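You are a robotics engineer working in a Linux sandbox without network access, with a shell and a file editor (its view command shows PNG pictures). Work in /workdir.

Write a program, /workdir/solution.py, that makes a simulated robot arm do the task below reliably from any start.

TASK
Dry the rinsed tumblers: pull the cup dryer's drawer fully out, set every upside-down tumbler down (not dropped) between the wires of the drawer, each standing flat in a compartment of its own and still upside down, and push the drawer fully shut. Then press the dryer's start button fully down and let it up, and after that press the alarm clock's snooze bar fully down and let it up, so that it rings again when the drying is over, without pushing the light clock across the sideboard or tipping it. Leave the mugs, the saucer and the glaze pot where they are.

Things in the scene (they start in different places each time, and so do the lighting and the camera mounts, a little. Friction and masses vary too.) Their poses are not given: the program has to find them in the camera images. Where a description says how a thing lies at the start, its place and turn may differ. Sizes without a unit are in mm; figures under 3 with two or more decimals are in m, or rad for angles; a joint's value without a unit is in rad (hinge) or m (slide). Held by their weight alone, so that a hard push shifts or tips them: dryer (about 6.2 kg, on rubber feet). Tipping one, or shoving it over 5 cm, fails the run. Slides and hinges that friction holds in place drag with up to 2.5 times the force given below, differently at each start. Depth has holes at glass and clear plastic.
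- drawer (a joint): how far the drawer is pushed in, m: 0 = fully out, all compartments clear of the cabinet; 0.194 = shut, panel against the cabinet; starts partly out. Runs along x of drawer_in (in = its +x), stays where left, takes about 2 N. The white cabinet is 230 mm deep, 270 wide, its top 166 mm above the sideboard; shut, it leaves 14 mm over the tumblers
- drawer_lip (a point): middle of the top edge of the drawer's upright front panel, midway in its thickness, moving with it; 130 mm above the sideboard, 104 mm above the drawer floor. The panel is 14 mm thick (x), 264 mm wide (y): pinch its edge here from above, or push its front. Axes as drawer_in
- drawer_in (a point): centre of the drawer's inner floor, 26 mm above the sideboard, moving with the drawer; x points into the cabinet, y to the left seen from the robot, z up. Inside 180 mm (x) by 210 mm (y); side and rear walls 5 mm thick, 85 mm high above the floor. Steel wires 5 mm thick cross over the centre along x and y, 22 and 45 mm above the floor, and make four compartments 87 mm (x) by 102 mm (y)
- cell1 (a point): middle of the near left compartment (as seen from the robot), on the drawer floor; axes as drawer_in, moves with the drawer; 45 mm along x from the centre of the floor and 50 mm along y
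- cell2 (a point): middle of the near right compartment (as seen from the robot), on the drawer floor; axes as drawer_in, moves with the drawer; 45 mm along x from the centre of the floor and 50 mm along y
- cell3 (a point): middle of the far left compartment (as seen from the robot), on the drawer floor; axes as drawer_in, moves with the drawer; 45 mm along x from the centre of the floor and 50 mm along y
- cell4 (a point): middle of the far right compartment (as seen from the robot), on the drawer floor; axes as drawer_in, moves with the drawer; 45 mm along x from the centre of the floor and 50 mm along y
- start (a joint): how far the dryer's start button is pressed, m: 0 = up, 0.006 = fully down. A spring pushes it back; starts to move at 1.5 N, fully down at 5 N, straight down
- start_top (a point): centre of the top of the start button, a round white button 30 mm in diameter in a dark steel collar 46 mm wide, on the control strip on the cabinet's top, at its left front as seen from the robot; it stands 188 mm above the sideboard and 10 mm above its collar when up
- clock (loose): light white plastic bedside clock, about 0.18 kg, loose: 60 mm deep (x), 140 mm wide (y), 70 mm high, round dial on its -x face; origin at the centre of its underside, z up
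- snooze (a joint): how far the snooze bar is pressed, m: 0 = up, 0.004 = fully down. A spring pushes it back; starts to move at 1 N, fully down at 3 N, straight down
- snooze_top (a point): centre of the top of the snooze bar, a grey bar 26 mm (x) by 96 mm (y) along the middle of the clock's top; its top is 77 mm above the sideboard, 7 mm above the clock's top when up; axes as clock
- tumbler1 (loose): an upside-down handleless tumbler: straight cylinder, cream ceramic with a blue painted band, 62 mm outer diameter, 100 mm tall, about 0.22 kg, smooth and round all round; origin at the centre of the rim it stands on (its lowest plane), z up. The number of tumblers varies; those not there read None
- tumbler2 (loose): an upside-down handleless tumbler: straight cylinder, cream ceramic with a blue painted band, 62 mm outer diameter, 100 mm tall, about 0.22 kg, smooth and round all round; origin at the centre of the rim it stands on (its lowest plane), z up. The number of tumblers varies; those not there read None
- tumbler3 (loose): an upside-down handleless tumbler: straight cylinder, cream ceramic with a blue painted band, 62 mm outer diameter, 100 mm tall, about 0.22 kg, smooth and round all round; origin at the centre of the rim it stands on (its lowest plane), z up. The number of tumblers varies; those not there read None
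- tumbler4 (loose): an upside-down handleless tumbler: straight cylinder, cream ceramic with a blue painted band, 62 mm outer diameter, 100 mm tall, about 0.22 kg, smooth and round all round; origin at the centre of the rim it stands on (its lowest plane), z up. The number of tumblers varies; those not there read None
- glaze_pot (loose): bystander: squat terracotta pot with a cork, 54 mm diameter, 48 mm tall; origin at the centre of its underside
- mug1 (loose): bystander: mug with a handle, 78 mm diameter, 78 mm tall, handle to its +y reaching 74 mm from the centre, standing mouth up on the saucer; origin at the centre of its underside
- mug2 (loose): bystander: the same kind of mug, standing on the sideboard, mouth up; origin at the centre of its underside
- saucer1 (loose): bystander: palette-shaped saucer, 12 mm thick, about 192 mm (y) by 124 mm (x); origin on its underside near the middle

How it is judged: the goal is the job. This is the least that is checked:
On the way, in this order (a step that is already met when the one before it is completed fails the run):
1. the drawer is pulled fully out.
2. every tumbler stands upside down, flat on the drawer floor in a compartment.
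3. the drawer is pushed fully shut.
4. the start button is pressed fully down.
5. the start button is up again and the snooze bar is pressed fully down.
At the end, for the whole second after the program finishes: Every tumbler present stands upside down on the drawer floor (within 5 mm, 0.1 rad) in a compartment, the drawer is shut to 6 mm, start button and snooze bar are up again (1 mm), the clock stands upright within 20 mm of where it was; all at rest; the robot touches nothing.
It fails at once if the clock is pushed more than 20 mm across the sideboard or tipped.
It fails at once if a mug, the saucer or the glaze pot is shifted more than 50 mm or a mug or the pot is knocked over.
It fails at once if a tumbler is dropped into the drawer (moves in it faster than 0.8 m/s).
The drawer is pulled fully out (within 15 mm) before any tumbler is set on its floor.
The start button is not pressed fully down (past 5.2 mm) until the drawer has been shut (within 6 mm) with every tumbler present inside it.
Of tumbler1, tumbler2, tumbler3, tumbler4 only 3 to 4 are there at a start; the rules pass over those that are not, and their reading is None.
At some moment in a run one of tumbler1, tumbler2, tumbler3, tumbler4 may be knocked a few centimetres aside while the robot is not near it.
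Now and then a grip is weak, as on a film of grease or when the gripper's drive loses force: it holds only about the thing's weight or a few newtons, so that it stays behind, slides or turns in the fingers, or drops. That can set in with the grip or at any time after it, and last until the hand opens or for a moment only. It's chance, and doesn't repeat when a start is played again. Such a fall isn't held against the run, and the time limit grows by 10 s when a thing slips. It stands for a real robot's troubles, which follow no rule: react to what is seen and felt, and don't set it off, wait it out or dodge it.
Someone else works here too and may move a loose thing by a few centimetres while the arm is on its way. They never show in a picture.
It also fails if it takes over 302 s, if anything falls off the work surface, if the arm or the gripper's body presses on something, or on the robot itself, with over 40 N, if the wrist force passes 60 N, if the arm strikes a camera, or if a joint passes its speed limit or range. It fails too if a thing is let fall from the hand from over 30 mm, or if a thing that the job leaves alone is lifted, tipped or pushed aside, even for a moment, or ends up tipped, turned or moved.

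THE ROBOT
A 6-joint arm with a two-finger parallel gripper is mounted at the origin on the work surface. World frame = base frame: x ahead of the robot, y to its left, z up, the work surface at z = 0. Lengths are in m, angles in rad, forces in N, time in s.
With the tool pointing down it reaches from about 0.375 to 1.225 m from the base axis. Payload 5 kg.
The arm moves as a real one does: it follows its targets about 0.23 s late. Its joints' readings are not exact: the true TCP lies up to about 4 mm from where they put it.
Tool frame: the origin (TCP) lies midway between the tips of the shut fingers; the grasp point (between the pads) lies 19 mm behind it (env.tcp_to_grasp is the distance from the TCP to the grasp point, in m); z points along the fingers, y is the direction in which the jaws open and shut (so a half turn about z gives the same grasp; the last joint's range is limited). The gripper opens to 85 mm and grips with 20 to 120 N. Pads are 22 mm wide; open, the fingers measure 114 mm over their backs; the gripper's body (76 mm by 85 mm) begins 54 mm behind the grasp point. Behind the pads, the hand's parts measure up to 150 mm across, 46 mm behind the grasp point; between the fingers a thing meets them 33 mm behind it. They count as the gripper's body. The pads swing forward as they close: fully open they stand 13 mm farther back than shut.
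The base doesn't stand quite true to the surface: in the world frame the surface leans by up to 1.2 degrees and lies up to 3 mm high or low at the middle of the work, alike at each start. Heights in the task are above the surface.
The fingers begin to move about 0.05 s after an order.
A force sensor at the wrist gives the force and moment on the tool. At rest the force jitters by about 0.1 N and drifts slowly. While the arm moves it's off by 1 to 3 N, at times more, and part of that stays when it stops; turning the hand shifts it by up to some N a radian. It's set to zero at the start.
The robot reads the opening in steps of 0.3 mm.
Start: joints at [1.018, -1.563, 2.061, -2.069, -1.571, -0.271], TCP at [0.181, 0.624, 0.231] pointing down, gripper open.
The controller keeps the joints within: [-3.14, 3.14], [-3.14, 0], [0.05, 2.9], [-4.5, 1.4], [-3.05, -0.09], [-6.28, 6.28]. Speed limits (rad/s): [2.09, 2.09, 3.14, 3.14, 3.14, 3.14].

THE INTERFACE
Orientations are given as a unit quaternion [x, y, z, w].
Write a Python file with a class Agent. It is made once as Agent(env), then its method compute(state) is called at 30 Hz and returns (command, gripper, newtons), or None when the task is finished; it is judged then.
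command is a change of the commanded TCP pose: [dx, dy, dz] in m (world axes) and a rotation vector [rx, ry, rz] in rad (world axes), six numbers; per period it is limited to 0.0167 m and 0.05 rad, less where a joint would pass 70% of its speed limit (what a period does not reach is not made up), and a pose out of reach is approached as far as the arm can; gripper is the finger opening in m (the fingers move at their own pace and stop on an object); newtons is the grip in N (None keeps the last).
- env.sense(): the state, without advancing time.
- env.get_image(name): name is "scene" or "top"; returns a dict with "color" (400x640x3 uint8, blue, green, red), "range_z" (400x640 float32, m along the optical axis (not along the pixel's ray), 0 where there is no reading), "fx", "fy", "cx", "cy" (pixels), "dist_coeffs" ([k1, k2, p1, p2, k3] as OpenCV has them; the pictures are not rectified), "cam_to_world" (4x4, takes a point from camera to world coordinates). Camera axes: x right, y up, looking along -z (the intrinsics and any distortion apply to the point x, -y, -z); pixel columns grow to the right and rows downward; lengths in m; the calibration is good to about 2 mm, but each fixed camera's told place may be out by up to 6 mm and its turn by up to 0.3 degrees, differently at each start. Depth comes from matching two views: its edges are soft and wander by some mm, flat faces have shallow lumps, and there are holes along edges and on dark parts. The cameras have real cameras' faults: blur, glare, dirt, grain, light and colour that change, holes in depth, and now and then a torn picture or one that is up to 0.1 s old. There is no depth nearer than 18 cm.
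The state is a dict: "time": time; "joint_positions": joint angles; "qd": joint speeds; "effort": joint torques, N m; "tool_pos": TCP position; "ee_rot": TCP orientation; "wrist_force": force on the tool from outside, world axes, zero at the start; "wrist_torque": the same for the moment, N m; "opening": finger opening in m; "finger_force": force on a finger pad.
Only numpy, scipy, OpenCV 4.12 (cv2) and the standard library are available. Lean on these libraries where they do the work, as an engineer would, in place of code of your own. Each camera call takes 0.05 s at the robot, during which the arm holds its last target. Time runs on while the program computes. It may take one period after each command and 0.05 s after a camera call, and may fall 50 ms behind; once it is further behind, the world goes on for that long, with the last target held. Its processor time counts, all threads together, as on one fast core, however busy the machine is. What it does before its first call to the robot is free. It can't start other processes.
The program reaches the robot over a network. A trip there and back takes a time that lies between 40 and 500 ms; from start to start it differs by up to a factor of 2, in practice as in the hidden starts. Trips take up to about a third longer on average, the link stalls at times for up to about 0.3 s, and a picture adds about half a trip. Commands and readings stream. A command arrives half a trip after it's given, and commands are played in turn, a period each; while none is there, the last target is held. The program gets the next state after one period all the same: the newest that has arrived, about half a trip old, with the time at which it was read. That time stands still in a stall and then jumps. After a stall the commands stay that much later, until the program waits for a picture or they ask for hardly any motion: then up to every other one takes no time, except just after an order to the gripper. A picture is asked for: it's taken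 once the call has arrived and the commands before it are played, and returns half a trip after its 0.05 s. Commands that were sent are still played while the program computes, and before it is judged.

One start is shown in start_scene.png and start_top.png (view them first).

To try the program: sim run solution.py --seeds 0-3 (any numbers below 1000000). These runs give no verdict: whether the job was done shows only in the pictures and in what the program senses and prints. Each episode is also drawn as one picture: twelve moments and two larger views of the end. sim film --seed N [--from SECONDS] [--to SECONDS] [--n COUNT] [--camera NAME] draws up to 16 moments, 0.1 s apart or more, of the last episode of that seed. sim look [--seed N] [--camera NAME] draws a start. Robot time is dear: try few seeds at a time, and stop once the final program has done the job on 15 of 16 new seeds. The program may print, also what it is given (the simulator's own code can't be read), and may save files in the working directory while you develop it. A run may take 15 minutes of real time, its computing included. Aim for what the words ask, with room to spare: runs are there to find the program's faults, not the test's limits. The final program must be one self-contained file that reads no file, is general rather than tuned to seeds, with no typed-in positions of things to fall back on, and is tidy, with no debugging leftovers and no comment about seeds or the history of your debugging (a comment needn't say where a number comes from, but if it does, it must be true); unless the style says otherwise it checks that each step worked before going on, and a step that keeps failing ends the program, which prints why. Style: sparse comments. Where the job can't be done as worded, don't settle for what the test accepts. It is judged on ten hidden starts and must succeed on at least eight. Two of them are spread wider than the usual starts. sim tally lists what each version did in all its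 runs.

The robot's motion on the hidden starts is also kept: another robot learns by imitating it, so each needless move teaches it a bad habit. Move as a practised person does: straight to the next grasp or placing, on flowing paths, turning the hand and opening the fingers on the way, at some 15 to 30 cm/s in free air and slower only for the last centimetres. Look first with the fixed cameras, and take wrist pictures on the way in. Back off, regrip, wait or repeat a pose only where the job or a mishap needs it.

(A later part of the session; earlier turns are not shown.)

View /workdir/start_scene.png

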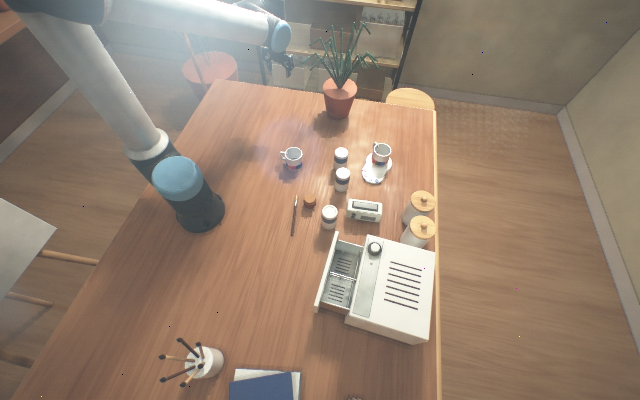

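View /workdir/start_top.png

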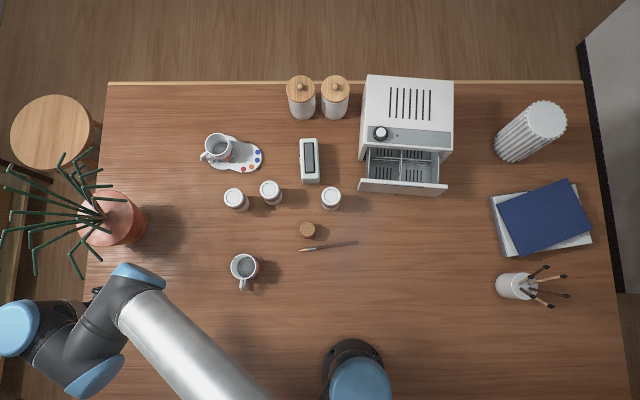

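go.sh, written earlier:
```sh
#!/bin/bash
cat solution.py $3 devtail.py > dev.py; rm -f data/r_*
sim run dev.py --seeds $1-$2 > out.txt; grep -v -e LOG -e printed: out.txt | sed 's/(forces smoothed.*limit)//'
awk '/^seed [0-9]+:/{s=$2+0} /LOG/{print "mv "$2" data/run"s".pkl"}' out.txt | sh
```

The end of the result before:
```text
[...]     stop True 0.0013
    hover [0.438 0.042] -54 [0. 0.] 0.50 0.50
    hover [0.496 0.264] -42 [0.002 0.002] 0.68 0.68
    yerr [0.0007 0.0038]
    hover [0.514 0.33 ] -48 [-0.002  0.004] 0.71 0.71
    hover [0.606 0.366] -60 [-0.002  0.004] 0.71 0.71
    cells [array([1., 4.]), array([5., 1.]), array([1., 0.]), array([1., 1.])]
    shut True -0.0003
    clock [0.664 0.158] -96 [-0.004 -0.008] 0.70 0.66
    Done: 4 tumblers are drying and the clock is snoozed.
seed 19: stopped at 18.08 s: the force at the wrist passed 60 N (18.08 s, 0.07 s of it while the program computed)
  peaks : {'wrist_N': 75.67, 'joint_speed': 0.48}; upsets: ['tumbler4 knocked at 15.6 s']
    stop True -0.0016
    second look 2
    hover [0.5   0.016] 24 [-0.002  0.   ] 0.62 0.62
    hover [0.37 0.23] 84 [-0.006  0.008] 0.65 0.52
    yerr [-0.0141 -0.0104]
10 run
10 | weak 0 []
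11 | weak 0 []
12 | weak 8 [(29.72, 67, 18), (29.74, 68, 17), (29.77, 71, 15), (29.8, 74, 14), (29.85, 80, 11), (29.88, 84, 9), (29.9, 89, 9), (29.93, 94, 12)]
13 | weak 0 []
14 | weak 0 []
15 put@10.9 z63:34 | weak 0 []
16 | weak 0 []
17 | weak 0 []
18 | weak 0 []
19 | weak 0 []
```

```bash
cd /workdir; python3 lg.py 19 16.3 19 3; cat > v.py <<'E'
from u import *
import solution as S
def survey(L):
    ims=L[0]['ims'];a=S.Agent(Fake({'top':[ims[0][2]],'scene':[ims[1][2]],'st':L[0]}));a.survey();return a
if __name__=='__main__':
  for s,t in((13,18.7),(16,18.6),(18,12.0)):
    L=run(s);a=survey(L);r=min(L,key=lambda r:abs(r['time']-t));print(s,r['ph'],[(round(S.distance(r['pos'],[*p,0]),3),p) for p in a.loose])
  L=run(19);a=survey(L);print(a.loose);o=[]
  for r in L[1:]:
    for _,n,im in r['ims']:
      c=getattr(a,n);c.load(im);print(r['time'],n,S.find_tumblers([c]))
      if r['time']>12:
        u,v=proj(im,np.array([[.37,.23,.1]]))[0].astype(int);h=c.height
        b=cv2.applyColorMap(np.clip(np.nan_to_num(h+.01)/.21*255,0,255).astype('u1'),cv2.COLORMAP_TURBO);b[np.isnan(h)]=0
        o.append(np.hstack([cv2.resize(x[v-50:v+50,u-50:u+50],None,fx=4,fy=4,interpolation=0) for x in(im['color'],b)]))
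  cv2.imwrite('pics/a.png',np.vstack(o))
E
python3 v.py; cp v.py sv.py; sim film --seed 19 --from 16.6 --to 18.1 --n 4
```

View /workdir/pics/a.png

```text
16.35 load_drawer/pick/move [395.8  19.9 175.1] [-16.6 130.4  -0.1] [-1.3 -0.4 -0.9] 84.9 0.0
16.46 load_drawer/pick/move [392.4  49.9 175.1] [-16.4 128.2  -1. ] [-0.8 -1.1  0.1] 84.9 0.0
16.55 load_drawer/pick/move [389.4  75.3 175. ] [-16.6 129.8  -4.9] [-0.2 -0.1  0.2] 84.9 0.0
16.65 load_drawer/pick/move [386.3 103.  175.1] [-15.5 120.6 -12.9] [-0.3  0.   0.1] 84.9 0.0
16.75 load_drawer/pick/move [383.1 130.7 175. ] [-13.1  99.  -22.3] [-0.2 -1.   0.3] 84.9 0.0
16.85 load_drawer/pick/move [380.  158.3 174.3] [-10.   71.7 -24.3] [-1.7 -0.7 -0.3] 84.9 0.0
17.27 load_drawer/pick/move [369.9 218.2 153.3] [-1.4  6.4 -7.1] [-0.9 -0.3 -0.4] 84.9 0.0
17.38 load_drawer/pick/move [369.4 220.5 151.4] [ -3.2  10.8 -16.6] [-1.  -0.1 -0.5] 84.9 0.0
17.48 load_drawer/pick/move [369.2 221.9 150. ] [ -5.1  15.5 -36. ] [-1.  -0.5  0.2] 84.9 0.0
17.57 load_drawer/pick/move [368.7 224.4 146.5] [ -4.7  13.6 -50.3] [-0.9 -0.8  0.3] 84.9 0.0
17.68 load_drawer/pick/move [367.5 229.  137.5] [ -3.5   9.  -51.9] [-0.8 -0.2 -0.1] 84.9 0.0
17.77 load_drawer/pick/move [366.3 233.2 124.1] [ -2.3   4.8 -48.4] [-1.1  0.1 -0.4] 84.9 0.0
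17.88 load_drawer/pick/move [365.2 236.1 106.1] [ -1.2   1.9 -40.3] [-1.3  0.5 -0.9] 84.9 0.0
17.98 load_drawer/pick/move [364.7 237.1  94.1] [ -0.7   0.9 -32.1] [-1.2 -0.3  0.3] 84.9 0.0
13 load_drawer/pick/wait [(np.float64(0.1), array([0.416, 0.254])), (np.float64(0.271), array([0.656, 0.182])), (np.float64(0.281), array([0.432, 0.514]))]
16 load_drawer/pick/move [(np.float64(0.183), array([0.608, 0.28 ])), (np.float64(0.279), array([0.442, 0.38 ])), (np.float64(0.257), array([0.566, 0.036])), (np.float64(0.335), array([0.35 , 0.374]))]
18 load_drawer/pick/grip [(np.float64(0.094), array([0.464, 0.078])), (np.float64(0.224), array([0.468, 0.248])), (np.float64(0.376), array([0.606, 0.368])), (np.float64(0.311), array([0.512, 0.332]))]
[array([0.51 , 0.288]), array([0.5  , 0.014]), array([0.366, 0.234])]
7.2083 top [array([0.502, 0.016]), array([0.51 , 0.284])]
7.2083 scene [array([0.498, 0.018]), array([0.366, 0.236]), array([0.512, 0.292])]
9.2 scene [array([0.5  , 0.016])]
14.175 top [array([0.514, 0.286]), array([0.37, 0.23])]
16.8833 scene [array([0.512, 0.292])]
picture: /workdir/pics/part_1_19.png
```

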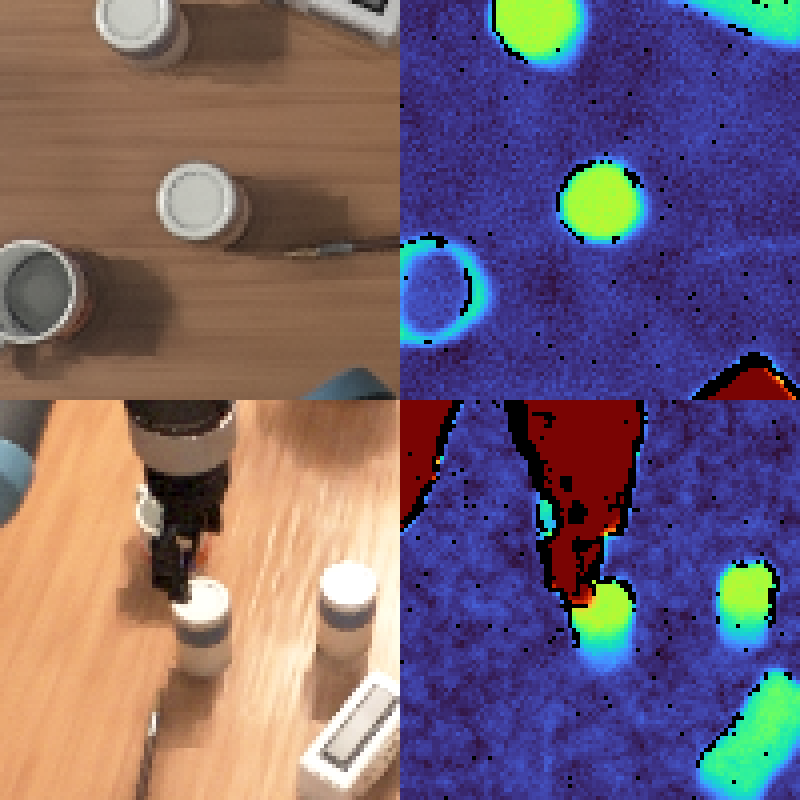

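```bash
cd /workdir; cat > v.py <<'E'
from sv import *
for s in range(2,20):
  L=run(s);a=survey(L);o=[];fc=[]
  for i,r in enumerate(L):
    for _,n,im in r['ims']:
      if n=='scene' and i and 'snooze' not in r['ph']:
        c=a.scene;c.load(im);g=a.dryer.place(S.millimetre_grid(-340,-280,-100,100));p=np.median(c.rectify(c.grey,g,.13),1);o.append(int(np.argmax(np.diff(p)[:35])-340+323))
    if i and r['finger_force']>.2 and L[i-1]['finger_force']<=.2 and r['pos'][2]<.07:fc.append(round((r['opening']*1e3-61.4)/2,1))
  print(s,'lip',o,'first touch offset',fc,'min r %.3f'%min(np.hypot(*r['pos'][:2]) for r in L),'elbow %.2f'%max(r['joint_positions'][2] for r in L))
E
python3 v.py
```

```text
2 lip [0, 1, 2, 3, 5] first touch offset [-0.0, -0.0, 1.0, -0.0] min r 0.345 elbow 2.59
3 lip [-1, 0, -1, -1] first touch offset [-0.0, -0.0, 2.2] min r 0.338 elbow 2.53
4 lip [1, 1, 1, 2, 2, 4] first touch offset [0.4, 4.6, -0.0, 1.0, -0.0] min r 0.371 elbow 2.52
5 lip [2, 2, 2, 3, 4] first touch offset [-0.0, -0.0, -0.0, -0.0] min r 0.387 elbow 2.56
6 lip [-1, 0, 1, 2] first touch offset [-0.0, -0.0, -0.0] min r 0.389 elbow 2.54
7 lip [2, 2, 2, 2, 5] first touch offset [-0.0, -0.0, -0.0, -0.0] min r 0.382 elbow 2.56
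8 lip [1, 2, 2, 2, 3] first touch offset [-0.0, -0.0, 3.4, -0.0, -0.0] min r 0.398 elbow 2.59
9 lip [-2, 1, 1, 1, 2, 1, 2] first touch offset [-0.0, 3.4, 3.4, -0.0, -0.0, 3.4] min r 0.426 elbow 2.44
10 lip [0, 1, 1, 2] first touch offset [1.6, -0.0, -0.0] min r 0.402 elbow 2.53
11 lip [-2, -1, -1, 0, 2] first touch offset [-0.0, -0.0, -0.0, -0.0] min r 0.344 elbow 2.57
12 lip [0, 1, 2, 2, 2, 2, 3] first touch offset [-0.0, -0.0, -0.0, -0.0, -0.0] min r 0.359 elbow 2.57
13 lip [-2, -1, 0, 0] first touch offset [-0.0, -0.0, -0.0] min r 0.396 elbow 2.51
14 lip [-2, -1, 1, 2] first touch offset [5.7, -0.0, -0.0, -0.0] min r 0.418 elbow 2.46
15 lip [1, 2, 2, 3] first touch offset [2.2, 2.2, -0.0] min r 0.379 elbow 2.54
16 lip [0, 0, 0, 1, 3] first touch offset [0.4, -0.0, -0.0, -0.0] min r 0.352 elbow 2.52
17 lip [-2, -1, -1, 1] first touch offset [-0.0, -0.0, -0.0] min r 0.374 elbow 2.51
18 lip [-1, -1, 0, 0, 1] first touch offset [4.0, -0.0, -0.0, -0.0] min r 0.369 elbow 2.57
19 lip [-15, -1, -2] first touch offset [0.4] min r 0.366 elbow 2.54
```

```bash
cd /workdir; python3 - <<'E'
s=open('solution.py').read()
def rep(a,b):
    global s
    assert s.count(a)==1,(s.count(a),a)
    s=s.replace(a,b)
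rep("(0.045, -0.047)","(0.046, -0.045)")
rep("0.113, 0.150,","0.113, 0.140,")
rep("def tumbler_model(",'''def centre_on_rim(camera, xy):
    """Refine a tumbler's centre on the edge of its bright top."""
    grid = xy + millimetre_grid(-41, 41, -41, 41)
    r = np.hypot(*np.mgrid[-36:37, -36:37]) - 1000 * RADIUS
    edge = (-r * np.exp(-(r / 2.5) ** 2) / (r + 1000 * RADIUS + 1)).astype(np.float32)
    picture = np.log(camera.rectify(camera.grey, grid, HEIGHT) + 20)
    col, row = cv2.minMaxLoc(cv2.matchTemplate(picture, edge, cv2.TM_CCOEFF))[3]
    in_view = camera.surface(HEIGHT, grid[21:-21, 21:-21]).mean() > 0.7
    return grid[row + 36, col + 36] if in_view else xy


def tumbler_model(''')
rep("""        self.loose, self.clutter = found, obstacles(self.top, found)
""","""        self.loose = [centre_on_rim(self.top, xy) for xy in found]
        self.clutter = obstacles(self.top, found)
""")
rep("""        if fit < 0.3:
            return False
        if distance(now, xy) > 0.008 and fit > old_fit + 0.08:
            self.picked = xy = now
""","""        if fit < 0.25 and old_fit < -0.15:
            return False
        if fit > max(0.25, old_fit + 0.08):
            # A small difference is partly the error of this half-hidden view.
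            trust = np.interp(distance(now, xy), [0.004, 0.015], [0, 1])
            self.picked = xy = xy + trust * (now - xy)
""")
rep("""        if seen is not None and abs(seen[1] - cell[1]) < 0.011:
            self.arm.correct(0.75 * (seen[1] - cell[1]) * np.cross(UP, self.dryer.inward))
""","""        # One that stands farther off has been knocked since.
        if seen is not None and distance(seen, np.add(cell, [0.002, 0])) < 0.009:
            error = np.clip(0.7 * (seen[1] - cell[1]), -0.004, 0.004)
            self.arm.correct(error * np.cross(UP, self.dryer.inward))
""")
rep("where the first one stands shows","where one was set down shows")
rep("""        if lost:
""","""        if lost:
            yield from arm.ease_off(-UP)
""")
rep("""def clock_model(angle):
    top = np.mgrid[-0.064:0.064:17j, -0.024:0.024:5j].reshape(2, -1).T @ axes(angle)
""","""def clock_model(xy, angle, camera):
    \"\"\"Points on the clock's top, drawn towards the camera as its depth draws them.\"\"\"
    top = np.mgrid[-0.064:0.064:17j, -0.024:0.024:5j].reshape(2, -1).T @ axes(angle)
    top += EDGE_DROP * (camera.pose[:2, 3] - xy) / camera.pose[2, 3]
""")
rep("""        # Soft depth edges draw a top towards the camera; a lower plane makes up for it.
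""","")
rep("z - 0.013)","z - EDGE_DROP)")
rep("PIXEL = 0.002","EDGE_DROP = 0.013  # soft depth edges outline a top as if it lay this much lower\nPIXEL = 0.002")
rep("""track(self.scene.look(), xy, clock_model(angle), 0.06)""","""track(self.scene.look(), xy, clock_model(xy, angle, self.scene), 0.06)""")
rep("""        yield from arm.move([*(at(p, TRAVEL_Z) for p in way), at(xy, LOOK_Z)],
                            [(0.04, 0.06)] + [0.08] * (len(way) - 1), hand(jaw), (0.055, 0.01),
                            fingers=(0.055 * (arm.target[2] < LOOK_Z), OPEN))
""","""        blends, clear = [(0.04, 0.06)] + [0.08] * (len(way) - 1), 0.055
        if arm.target[2] > LOOK_Z:
            way, blends, clear = way[1:], blends[1:], 0
        yield from arm.move([*(at(p, TRAVEL_Z) for p in way), at(xy, LOOK_Z)], blends, hand(jaw),
                            (clear, 0.01), fingers=(clear, OPEN))
""")
rep("""        arm.width = OPEN
        yield from arm.move([at(xy, 0.125)""","""        yield from arm.move([at(xy, 0.125)""")
a=s.index("    def check_load");b=s.index("    def shut_drawer")
s=s[:a]+'''    def go_to_panel(self):
        arm, dryer = self.arm, self.dryer
        front = dryer.place([LIP_OUT - 0.03, 0])
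        rise = [at(arm.target, 0.165)] if arm.target[2] < 0.165 else []
        yield from arm.move([*rise, at(front, 0.165), at(front, PUSH_Z)], [0.028] * (len(rise) + 1),
                            hand(nearest_half_turn(dryer.yaw + np.pi / 2, arm.jaw)), (0, 0.04),
                            fingers=(0.06, 0.0))

    def check_load(self):
        yield from self.go_to_panel()
        seen = self.in_drawer([self.scene.look()])
        print('cells', [((v - k) * 1e3).round() for k, v in seen.items()])  # dev
        if len(seen) != self.count:
            seen = self.in_drawer([self.scene.look(), self.top.look()])
        if len(seen) != self.count:
            yield from self.take_stock()
            if self.loose:
                return False
            yield from self.go_to_panel()
        return True

'''+s[b:]
rep("limits=[(0.013, 0.05)","limits=[(0.016, 0.06)")
open('solution.py','w').write(s)
E
cat > drop.py <<'E'

_A0 = Agent
class Agent(_A0):
    n = 0
    def compute(s, st):
        out = super().compute(st)
        a = s.arm
        if out and s.n == 0 and a.width == 0 and a.opening > .055 and a.position[2] > .215 and len(s.filled) == 1:
            s.n = 1
        if out and 0 < s.n < 7:
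            s.n += 1
            return out[0], 0.065, out[2]
        if len(s.filled) == 2 and s.n: return None
        return out
E
./go.sh 19 22 drop.py
```

```text
seed 19: ran (30.82 s, 0.06 s of it while the program computed)
  peaks : {'wrist_N': 28.88, 'joint_speed': 0.45}; upsets: ['tumbler4 knocked at 15.5 s']
    stop True -0.0016
    second look 2
    hover [0.5   0.014] 30 [-0.002  0.002] 0.62 0.62
    down True 0.0006
    hover [0.369 0.232] 84 [-0.005  0.004] 0.66 0.62
    yerr [-0.0143 -0.0082]
    A tumbler slipped or was missed.
    lost [-0.039 -0.008] 0.0
    stock [array([0.42 , 0.098]), array([0.512, 0.286])] [(-0.264, -0.048)]
    hover [0.42  0.098] 84 [-0.002  0.   ] 0.61 0.61
    yerr [-0.0143 -0.0082]
    down True 0.0017
seed 20: ran (32.68 s, 0.07 s of it while the program computed)
  peaks : {'wrist_N': 35.96, 'joint_speed': 0.56}; upsets: ['tumbler1 was moved 26 mm at 2.3 s']
    stop True 0.0007
    hover [ 0.441 -0.008] -48 [ 0.003 -0.   ] 0.43 0.43
    down True -0.0003
    hover [0.368 0.201] -90 [-0.002  0.001] 0.51 0.51
    yerr [ 0.0033 -0.0041]
    A tumbler slipped or was missed.
    lost [-0.034 -0.021] -0.43565035
    stock [array([0.542, 0.262]), array([0.45 , 0.376]), array([0.376, 0.046])] [(-0.173, -0.048)]
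    hover [0.376 0.046] -90 [-0.002 -0.002] 0.59 0.59
    down True -0.0005
seed 21: ran (32.97 s, 0.06 s of it while the program computed)
  peaks : {'wrist_N': 30.05, 'joint_speed': 0.5}
    stop True 0.0006
    hover [0.411 0.167] -54 [0.001 0.001] 0.63 0.63
    A tumbler slipped or was missed.
    lost [-0.003  0.003] 0.67999446
    hover [0.408 0.17 ] -76 [0.002 0.002] 0.60 0.60
    down True 0.0018
    hover [0.642 0.173] -126 [0.004 0.003] 0.51 0.51
    yerr [0.0017 0.0034]
    A tumbler slipped or was missed.
    lost [-0.038 -0.011] -0.5298772
    stock [array([0.588, 0.044]), array([0.524, 0.34 ]), array([0.516, 0.474])] [(-0.173, -0.048)]
    hover [0.588 0.044] -100 [-0.002 -0.002] 0.54 0.54
    down True 0.0013
seed 22: ran (24.95 s, 0.06 s of it while the program computed)
  peaks : {'wrist_N': 29.32, 'joint_speed': 0.46}
    stop True -0.0038
    hover [0.398 0.167] -46 [-0.     0.003] 0.50 0.50
    down True 0.0014
    hover [0.625 0.169] -94 [0.001 0.001] 0.60 0.60
    yerr [-0.0008  0.0014]
    A tumbler slipped or was missed.
    lost [ 0.031 -0.025] -0.6964107
    stock [array([0.504, 0.182]), array([0.496, 0.302])] [(-0.173, -0.048)]
    stock [array([0.504, 0.182]), array([0.496, 0.298])] [(-0.173, -0.048)]
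    stock [array([0.502, 0.184]), array([0.498, 0.298])] [(-0.173, -0.048)]
    stock [array([0.504, 0.184]), array([0.496, 0.3  ])] [(-0.173, -0.048)]
    Stopped: a tumbler no longer stands on the sideboard or in a compartment
seed 19 drawn, picture: /workdir/pics/film_43_19.png
seed 20 drawn, picture: /workdir/pics/film_43_20.png
seed 21 drawn, picture: /workdir/pics/film_43_21.png
seed 22 drawn, picture: /workdir/pics/film_43_22.png
4 run
```

View /workdir/pics/film_43_22.png

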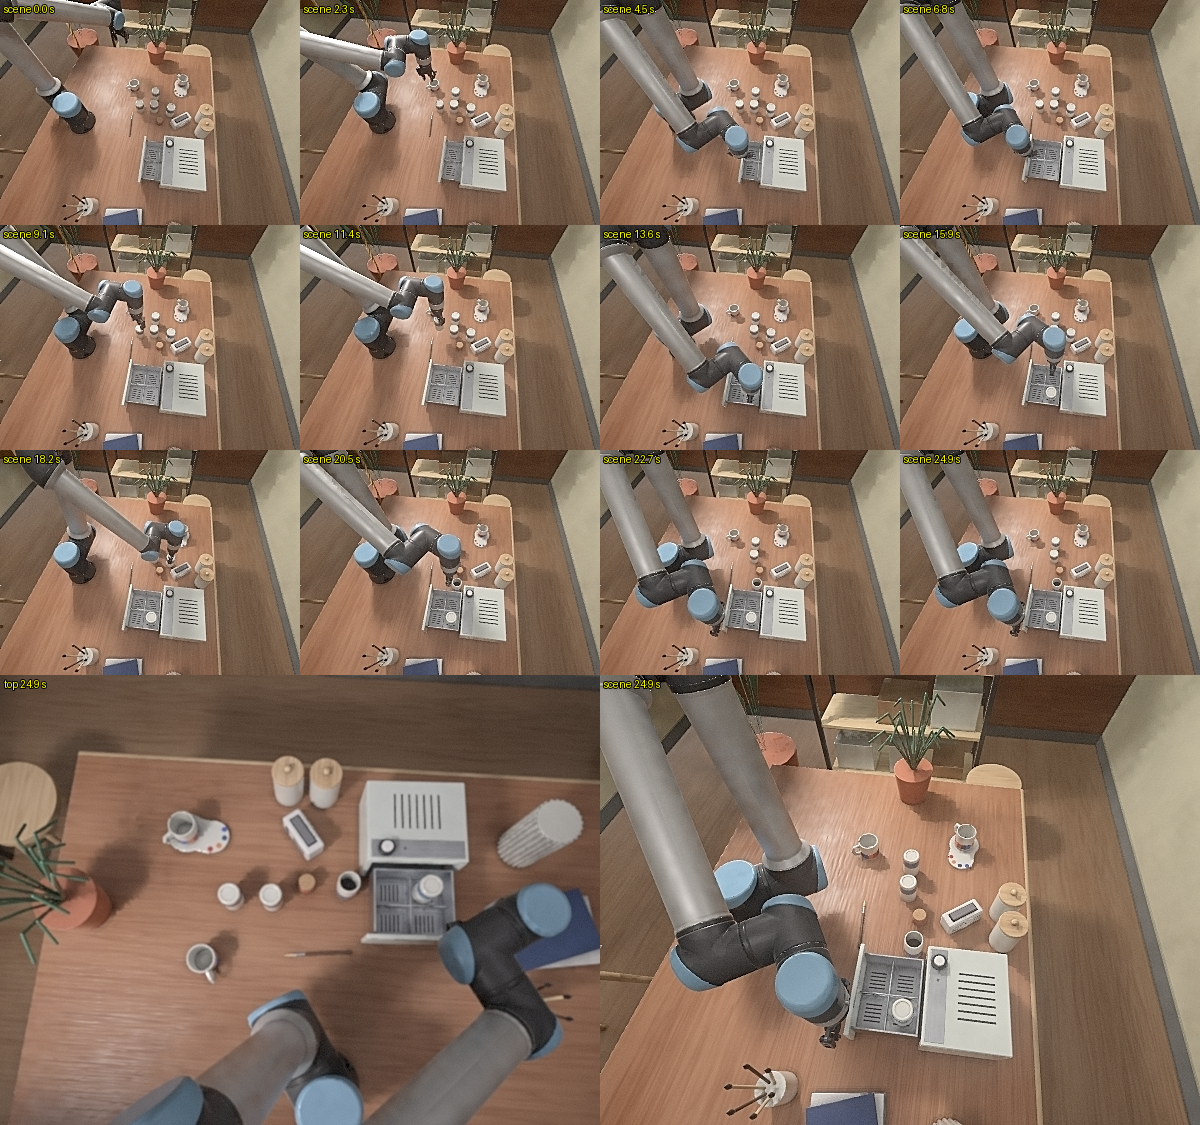

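```bash
cd /workdir; cat > v.py <<'E'
from sv import *
tiles=[]
for s in range(2,18):
  L=run(s);a=survey(L);g=S.GRID[60:380,200:600]
  def pic(): 
    p=np.log(a.top.rectify(a.top.grey,g,.05)+10);return np.clip(128+150*(p-cv2.GaussianBlur(p,(0,0),25)),0,255).astype('u1')[::-1,::-1]
  p0=pic();a.top.load([im for r in L for _,n,im in r['ims'] if n=='top'][-1]);p1=pic()
  a.scene.load([im for r in L for _,n,im in r['ims'] if n=='scene'][-1]);d=S.find_dryer(a.scene)
  print(s,d and ((d.centre-a.dryer.centre)*1e3).round(1),S.find_lip([a.scene],a.dryer))
  tiles.append(np.dstack([p1,p1,p0]))
cv2.imwrite('pics/a.png',np.vstack([np.hstack(tiles[i:i+4]) for i in range(0,16,4)]))
L=run(16);im=np.full((400,1900,3),255,'u1');t,i=np.unique([r['time'] for r in L],return_index=True);p=np.array([r['pos'] for r in L])[i]
v=np.linalg.norm(np.gradient(p,t,axis=0),axis=1)
for y,c in((v,(0,0,255)),(p[:,2],(255,0,0))):cv2.polylines(im,[np.c_[t*30,390-y*1000].astype('i4')],0,c)
cv2.imwrite('pics/b.png',im)
E
python3 v.py; cp solution.py solution_dev.txt; sed -i '/# dev$/d; s/down = yield from arm.creep/yield from arm.creep/' solution.py; awk 'length>100{print FILENAME": "FNR}' solution.py; sed -n '/^class Arm/,$p' solution.py
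```

View /workdir/pics/a.png

View /workdir/pics/b.png

```text
2 [-1.1  0.2] -0.12702697139964073
3 [-0.7  0.1] -0.12647482277228012
4 [0.1 0.1] -0.1247772597389486
5 [-0.5  0. ] -0.25569116653833635
6 [-0.2 -0.1] -0.26444785436717017
7 [-0.2  0.1] -0.12416742751346538
8 [-0.6 -0. ] -0.12340939470679779
9 [-0.7  0. ] -0.12364823332884262
10 [-0.3  0. ] -0.12412075967979869
11 [-0.1  0. ] -0.12603780798884257
12 [-0.3  0. ] -0.12525878479554614
13 [-0.1  0. ] -0.12521910868703598
14 [-0.5 -0. ] -0.12458699153044406
15 [-0.  0.] -0.12453033351983546
16 [-0.7  0.2] -0.12622288316792915
17 [-0.4  0. ] -0.12593562362828187
solution.py: 307
solution.py: 414
class Arm:
    """Motions are generators that yield one command per period."""

    def __init__(self, state, plane):
        self.lean, self.origin = lean(plane), plane[2] * UP
        self.read(state)
        self.target = self.position
        self.rotation = self.lean.inv() * Rotation.from_quat(state["ee_rot"])
        self.width, self.newtons = OPEN, 25.0

    def read(self, state):
        self.position = self.lean.apply(state["tool_pos"] - self.origin, inverse=True)
        self.force = self.lean.apply(np.array(state["wrist_force"]), inverse=True)
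        self.time = state["time"]
        self.opening, self.squeeze = state["opening"], state["finger_force"]

    def correct(self, offset):
        """The hand has turned out to be `offset` away from where its readings put it."""
        self.origin = self.origin - self.lean.apply(offset)
        self.position, self.target = self.position + offset, self.target + offset

    @property
    def jaw(self):
        x, y, _ = self.rotation.apply([0, 1, 0])
        return np.arctan2(y, x)

    def command(self, target=None, rotation=None):
        step, turn = np.zeros(3), np.zeros(3)
        if target is not None:
            step, self.target = target - self.target, target
        if rotation is not None:
            turn, self.rotation = (rotation * self.rotation.inv()).as_rotvec(), rotation
        return self.lean.apply([step, turn]).ravel(), self.width, self.newtons

    def wait(self, seconds, until=lambda: False):
        for _ in range(round(seconds / DT)):
            if until():
                return True
            yield self.command()
        return until()

    def lasting(self, condition, seconds=0.12):
        """A test that passes over the short knock of a first touch."""
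        since = None

        def test():
            nonlocal since
            since = (since or self.time) if condition() else None
            return since is not None and self.time - since > seconds
        return test

    def arrived(self, tolerance):
        return distance(self.position, self.target) < tolerance

    def move(self, points, blends=(), rotation=None, turn=(0.0, 0.0), speed=FAST, limits=(),
             fingers=None, stop=lambda: False):
        """Follow a rounded path; returns True if `stop` cut it short.

        turn: lengths at the start and end of the path over which the hand does not turn.
        limits: (length, speed) for the first stretch, or the last if the length is negative.
        fingers: (length run, opening to order there).
        """
        path, s = rounded_path([self.target, *points], blends)
        ds = s[1]
        start = self.rotation
        swing = np.zeros(3) if rotation is None else (rotation * start.inv()).as_rotvec()
        before, after = np.multiply(turn, min(1, 0.8 * s[-1] / (sum(turn) + 1e-9)))
        u = np.clip((s - before) / (s[-1] - before - after), 0, 1)
        share = np.cumsum(np.minimum(np.minimum(u, 1 - u), 0.2))
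        share /= share[-1]
        bend = np.linalg.norm(np.gradient(np.gradient(path, ds, axis=0), ds, axis=0), axis=1)
        v = np.minimum(speed, np.sqrt(1.5 * ACCEL / (bend + 1e-9)))
        v = np.minimum(v, TURN_RATE / (np.linalg.norm(swing) * np.gradient(share, ds) + 1e-9))
        for length, limit in limits:
            v = np.where(s <= length if length > 0 else s >= s[-1] + length, np.minimum(v, limit), v)
        v[[0, -1]] = 0
        gain = 2 * ACCEL * s
        v2 = np.minimum.accumulate(v ** 2 - gain) + gain
        v = np.sqrt(np.maximum(np.minimum.accumulate((v2 + gain)[::-1])[::-1] - gain, 0))
        times = np.r_[0, np.cumsum(2 * ds / (v[1:] + v[:-1]))]
        for t in np.arange(DT, times[-1] + DT, DT):
            if stop():
                return True
            if fingers and np.interp(t, times, s) >= fingers[0]:
                self.width = fingers[1]
            yield self.command(np.array([np.interp(t, times, c) for c in path.T]),
                               Rotation.from_rotvec(swing * np.interp(t, times, share)) * start)
        return False

    def creep(self, direction, reach, speed, felt):
        """Edge on until contact is felt, the target never far ahead of the stiff arm."""
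        start = self.target
        for _ in range(round((3 * reach / speed + 2) / DT)):
            if felt():
                return True
            lead = (self.target - self.position) @ direction
            if (self.position - start) @ direction > reach:
                break
            yield self.command(self.target + direction * np.clip(0.3 * speed - lead, 0, speed * DT))
        return False

    def ease_off(self, direction):
        """Give up the target's lead on the arm along a direction."""
        lead = max((self.target - self.position) @ direction, 0)
        steps = int(lead / 0.012) + 1
        for _ in range(steps):
            yield self.command(self.target - direction * lead / steps)

    def grip(self, size):
        """Shut the fingers on something, rising a little as the pads swing forward."""
        self.width = 0.0
        for _ in range(3):
            yield self.command(self.target + 0.0007 * UP)
        yield from self.wait(1.2, lambda: self.opening < size - 0.008
                             or (self.opening < size + 0.003 and self.squeeze > 5))
        return abs(self.opening - size) < 0.006


# ---------------------------------------------------------------- the job

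class Agent:
    def __init__(self, env):
        self.env, self.arm = env, None
        self.job = self.run()

    def compute(self, state):
        if self.arm:
            self.arm.read(state)
        try:
            return next(self.job, None)
        except Failure as failure:
            print("Stopped:", failure)
            return None

    def run(self):
        self.survey()
        yield from self.open_drawer()
        yield from self.load_drawer()
        yield from self.shut_drawer()
        yield from self.press_start()
        yield from self.press_snooze()
        print("Done:", self.count, "tumblers are drying and the clock is snoozed.")

    def find(self, what, finder, cameras):
        for _ in range(TRIES):
            found = finder(cameras)
            if found is not None:
                return found
            for camera in cameras:
                camera.look()
        raise Failure(f"cannot find {what}")

    def survey(self):
        def all_tumblers(cameras):
            found = find_tumblers(cameras)
            return found if len(found) in (3, 4) else None

        both = self.top, self.scene = [Camera(self.env, name) for name in ("top", "scene")]
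        seen = [self.find("the dryer", lambda c: find_dryer(*c), [camera]) for camera in both]
        dryer = self.dryer = Dryer(np.mean([d.centre for d in seen], 0),
                                   np.mean([d.yaw for d in seen]))
        for camera, own in zip(both, seen):
            camera.register(own, dryer)
        self.button = self.find("the start button", lambda c: find_button(c, dryer), both)
        self.lip = self.find("the drawer", lambda c: find_lip(c, dryer), both)
        self.clock = self.find("the clock", find_clock, both)
        self.loose = self.find("three or four tumblers", all_tumblers, both)
        self.count, self.filled, self.aligned = len(self.loose), [], False

        # The surface's height is known better beforehand than the cameras can measure it.
        plane = (self.top.plane + self.scene.plane) / 2
        plane[2] -= 0.7 * plane @ at((dryer.centre + np.mean(self.loose, 0)) / 2, 1)
        self.arm = Arm(self.env.sense(), plane)

    def open_drawer(self):
        arm, dryer = self.arm, self.dryer
        rise = []
        for _ in range(TRIES):
            lip = dryer.place([self.lip, 0])
            yield from arm.move([*rise, at(lip, 0.19), at(lip, LIP_Z - 0.024)],
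                                [0.03] * len(rise) + [(0.08, 0.045)],
                                hand(nearest_half_turn(dryer.yaw, arm.jaw)), (0, 0.1),
                                limits=[(-0.03, NEAR)], fingers=(0.05, 0.045))
            yield from arm.wait(0.1)
            rest = arm.force
            out = (yield from arm.grip(PANEL)) and (yield from self.pull(rest))
            miss = LIP_OUT - dryer.local(arm.position[:2])[0]
            arm.width = OPEN
            yield from arm.ease_off(-dryer.inward)
            if out and abs(miss) < 0.012:
                arm.correct(miss * dryer.inward)
                return
            self.lip = self.find("the drawer", lambda c: find_lip(c, dryer),
                                 [self.top.look(), self.scene.look()])
            rise = [at(arm.target, 0.19)]
        raise Failure("the drawer does not come fully out")

    def pull(self, rest):
        arm, dryer = self.arm, self.dryer

        def slipped():
            return abs(arm.opening - PANEL) > 0.005

        def resisted(newtons):
            return (arm.force - rest) @ dryer.inward > newtons

        cut = yield from arm.move([at(dryer.place([LIP_OUT + 0.005, 0]), arm.target[2])],
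                                  speed=0.18, limits=[(-0.004, 0.025)],
                                  stop=arm.lasting(lambda: slipped() or resisted(20)))
        felt = cut or (yield from arm.creep(-dryer.inward, 0.018, 0.008, lambda: slipped()
                                            or (arm.arrived(0.01) and resisted(10))))
        return felt and not slipped()

    def load_drawer(self):
        yield from self.update_loose()
        for _ in range(self.count + 2 * TRIES):
            cell = next(c for c in CELLS[-self.count:] + CELLS if c not in self.filled)
            xy = self.loose.pop(np.argmin(distance(self.loose, self.arm.target[:2])))
            if not ((yield from self.pick(xy)) and (yield from self.put(cell))):
                print("A tumbler slipped or was missed.")
                yield from self.find_lost()
            else:
                self.filled.append(cell)
                yield from self.update_loose()
            if not self.loose and (yield from self.check_load()):
                return
        raise Failure("the tumblers do not get into the drawer")

    def update_loose(self):
        """Look again while the fingers open at the drawer, where the arm hides little."""
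        found = find_tumblers([self.top.look()])
        if len(found) != len(self.loose):
            found = find_tumblers([self.top, self.scene.look()])
        if len(found) != len(self.loose):
            yield from self.take_stock()
            return
        self.loose = [centre_on_rim(self.top, xy) for xy in found]
        self.clutter = obstacles(self.top, found)
        self.clock = find_clock([self.top]) or self.clock

    def find_lost(self):
        arm = self.arm
        arm.width = 0.072
        yield from arm.move([at(arm.target, max(arm.target[2] + 0.002, TRAVEL_Z))])
        yield from arm.wait(0.2)
        xy, fit, _ = self.track_tumbler(self.picked, 0.04)
        if fit > 0.45:
            self.loose.append(xy)
        else:
            yield from self.take_stock()

    def in_drawer(self, cameras):
        """The compartments in which a tumbler stands, with its place in the dryer frame."""
        grid = window(self.dryer.place([TRAY, 0]), 0.14)
        found = [self.dryer.local(xy) for xy in find_tumblers(cameras, FLOOR_Z, grid, 0.45)]
        return {cell: xy for cell in CELLS for xy in found if distance(xy, cell) < 0.035}

    def take_stock(self):
        """Get out of the cameras' way and account for every tumbler."""
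        arm = self.arm
        aside = self.dryer.place([LIP_OUT, -0.1])
        yield from arm.move([at(arm.target, CARRY_Z), at(aside, CARRY_Z)], [0.04],
                            fingers=(0.06, OPEN))
        for _ in range(TRIES):
            both = [self.top.look(), self.scene.look()]
            self.loose, self.filled = find_tumblers(both), list(self.in_drawer(both))
            self.clutter = obstacles(self.top, self.loose)
            if self.count <= len(self.loose) + len(self.filled) <= len(CELLS):
                self.count = len(self.loose) + len(self.filled)
                return
        raise Failure("a tumbler no longer stands on the sideboard or in a compartment")

    def route(self, goal):
        """The way across to a place, round the cabinet's front corner if that is in between."""
        start = self.arm.target[:2]
        a, b = sorted((self.dryer.local(start), self.dryer.local(goal)), key=lambda p: p[1])
        x, y = FRONT - 0.062, SIDE + 0.05
        if a[1] < SIDE < b[1] and np.interp(y, [a[1], b[1]], [a[0], b[0]]) > x + 0.01:
            return [start, self.dryer.place([x, y + 0.02]), goal]
        return [start, goal]

    def free_jaw(self, xy, tip_z, finger_reach, then):
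        """The least turn of the hand, now and on to `then`, that leaves it room at xy."""
        rims = [at(p + RADIUS * heading(a), HEIGHT) for p in self.loose
                for a in np.arange(0, 2 * np.pi, 0.15)]
        points = np.vstack([self.clutter, *rims])
        points = points[(distance(points[:, :2], xy) < 0.12) & (points[:, 2] > tip_z)]
        half = np.where(points[:, 2:] > 0.112, (0.075, 0.04), (finger_reach, 0.013))

        def cost(jaw):
            gap = box_distance((points[:, :2] - xy) @ axes(jaw).T, half).min(initial=0.018)
            return (jaw - self.arm.jaw) ** 2 + (nearest_half_turn(then, jaw) - jaw) ** 2 - 600 * gap

        return min(self.arm.jaw + np.radians(np.arange(-90, 91, 6)), key=cost)

    def track_tumbler(self, xy, reach):
        return track(self.scene.look(), xy, tumbler_model(xy, self.scene), reach, self.loose)

    def pick(self, xy):
        arm = self.arm
        across = self.dryer.yaw + np.pi / 2
        way = self.route(xy)
        jaw = self.free_jaw(xy, 0, 0.058, across)
        blends, clear = [(0.04, 0.06)] + [0.08] * (len(way) - 1), 0.055
        if arm.target[2] > LOOK_Z:
            way, blends, clear = way[1:], blends[1:], 0
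        yield from arm.move([*(at(p, TRAVEL_Z) for p in way), at(xy, LOOK_Z)], blends, hand(jaw),
                            (clear, 0.01), fingers=(clear, OPEN))
        now, fit, old_fit = self.track_tumbler(xy, 0.075)
        self.picked = xy
        if fit < 0.25 and old_fit < -0.15:
            return False
        if fit > max(0.25, old_fit + 0.08):
            # A small difference is partly the error of this half-hidden view.
            trust = np.interp(distance(now, xy), [0.004, 0.015], [0, 1])
            self.picked = xy = xy + trust * (now - xy)
            jaw = self.free_jaw(xy, 0, 0.058, across)
        self.learn_y_error()
        yield from arm.move([at(xy, 0.125), at(xy, GRIP_Z - 0.002)], [0.02], hand(jaw), (0, 0.05),
                            limits=[(-0.03, NEAR)])
        yield from arm.wait(0.13)
        return (yield from arm.grip(2 * RADIUS))

    def learn_y_error(self):
        """The jaws centre a tumbler, so where one was set down shows where the hand was."""
        if self.aligned or not self.filled:
            return
        cell = self.filled[-1]
        seen = self.in_drawer([self.scene]).get(cell)
        # One that stands farther off has been knocked since.
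        if seen is not None and distance(seen, np.add(cell, [0.002, 0])) < 0.009:
            error = np.clip(0.7 * (seen[1] - cell[1]), -0.004, 0.004)
            self.arm.correct(error * np.cross(UP, self.dryer.inward))
            self.aligned = True

    def put(self, cell):
        arm = self.arm
        xy = self.dryer.place(cell)
        way = self.route(xy)
        lost = yield from arm.move(
            [*(at(p, CARRY_Z) for p in way), at(xy, FLOOR_Z + GRIP_Z + 0.003)],
            [(0.045, 0.06)] + [0.08] * (len(way) - 2) + [(0.05, 0.03)],
            hand(nearest_half_turn(self.dryer.yaw + np.pi / 2, arm.jaw)), (0.05, 0.13),
            limits=[(-0.04, NEAR), (-0.004, 0.03)], stop=lambda: arm.opening < 2 * RADIUS - 0.008)
        if lost:
            yield from arm.ease_off(-UP)
            return False
        rest = arm.force
        yield from arm.creep(-UP, 0.008, 0.015, lambda: (arm.force - rest)[2] > 3.5)
        arm.width = 0.071
        yield from arm.ease_off(-UP)
        return True

    def go_to_panel(self):
        arm, dryer = self.arm, self.dryer
        front = dryer.place([LIP_OUT - 0.03, 0])
        rise = [at(arm.target, 0.165)] if arm.target[2] < 0.165 else []
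        yield from arm.move([*rise, at(front, 0.165), at(front, PUSH_Z)], [0.028] * (len(rise) + 1),
                            hand(nearest_half_turn(dryer.yaw + np.pi / 2, arm.jaw)), (0, 0.04),
                            fingers=(0.06, 0.0))

    def check_load(self):
        yield from self.go_to_panel()
        seen = self.in_drawer([self.scene.look()])
        if len(seen) != self.count:
            seen = self.in_drawer([self.scene.look(), self.top.look()])
        if len(seen) != self.count:
            yield from self.take_stock()
            if self.loose:
                return False
            yield from self.go_to_panel()
        return True

    def shut_drawer(self):
        arm, dryer = self.arm, self.dryer
        shut = FRONT - PANEL - PAD / 2
        rest = arm.force

        def resisted(newtons):
            return (rest - arm.force) @ dryer.inward > newtons

        felt = yield from arm.move([at(dryer.place([shut - 0.002, 0]), PUSH_Z)], speed=0.16,
                                   limits=[(0.016, 0.06), (-0.004, 0.025)],
                                   stop=arm.lasting(lambda: resisted(18)))
        if not felt:
            rest = arm.force
            felt = yield from arm.creep(dryer.inward, 0.012, 0.0045,
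                                        lambda: arm.arrived(0.004) and resisted(5))
        gap = shut - dryer.local(arm.position[:2])[0]
        yield from arm.ease_off(dryer.inward)
        if not felt or gap > 0.005:
            raise Failure("the drawer does not shut")

    def press(self, name, top, travel, spring):
        """Press until the force rises well past the spring's, at the button's end stop."""
        arm = self.arm
        rest = arm.force
        felt = yield from arm.creep(-UP, travel + 0.011, 0.007,
                                    lambda: (arm.force - rest)[2] > spring + 4.5)
        miss = top - travel - arm.position[2]
        yield from arm.ease_off(-UP)
        if not felt or abs(miss) > 0.009:
            raise Failure(f"{name} does not go down to its stop")
        arm.correct(miss * UP)

    def press_start(self):
        arm = self.arm
        back = arm.target - 0.015 * self.dryer.inward
        yield from arm.move([at(back, 0.224), at(self.button, 0.224),
                             at(self.button, BUTTON_Z + 0.002)],
                            [0.03, (0.03, 0.022)], limits=[(-0.005, 0.03)])
        yield from self.press("the start button", BUTTON_Z, 0.006, 5)

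    def press_snooze(self):
        arm = self.arm
        xy, angle = self.clock
        jaw = self.free_jaw(xy, 0.09, 0.02, arm.jaw)
        yield from arm.move([at(arm.target, 0.218), at(xy, 0.205), at(xy, LOOK_Z)], [0.02, 0.04],
                            hand(jaw), (0.03, 0.02))
        now, fit, old_fit = track(self.scene.look(), xy, clock_model(xy, angle, self.scene), 0.06)
        if distance(now, xy) > 0.008 and fit > old_fit + 0.12:
            xy = now
        yield from arm.move([at(xy, 0.12), at(xy, SNOOZE_Z + 0.002)], [0.02],
                            limits=[(-0.005, 0.03)])
        yield from self.press("the snooze bar", SNOOZE_Z, 0.004, 3)
        yield from arm.move([at(xy, 0.13)])
        yield from arm.wait(1, lambda: arm.arrived(0.005))
```

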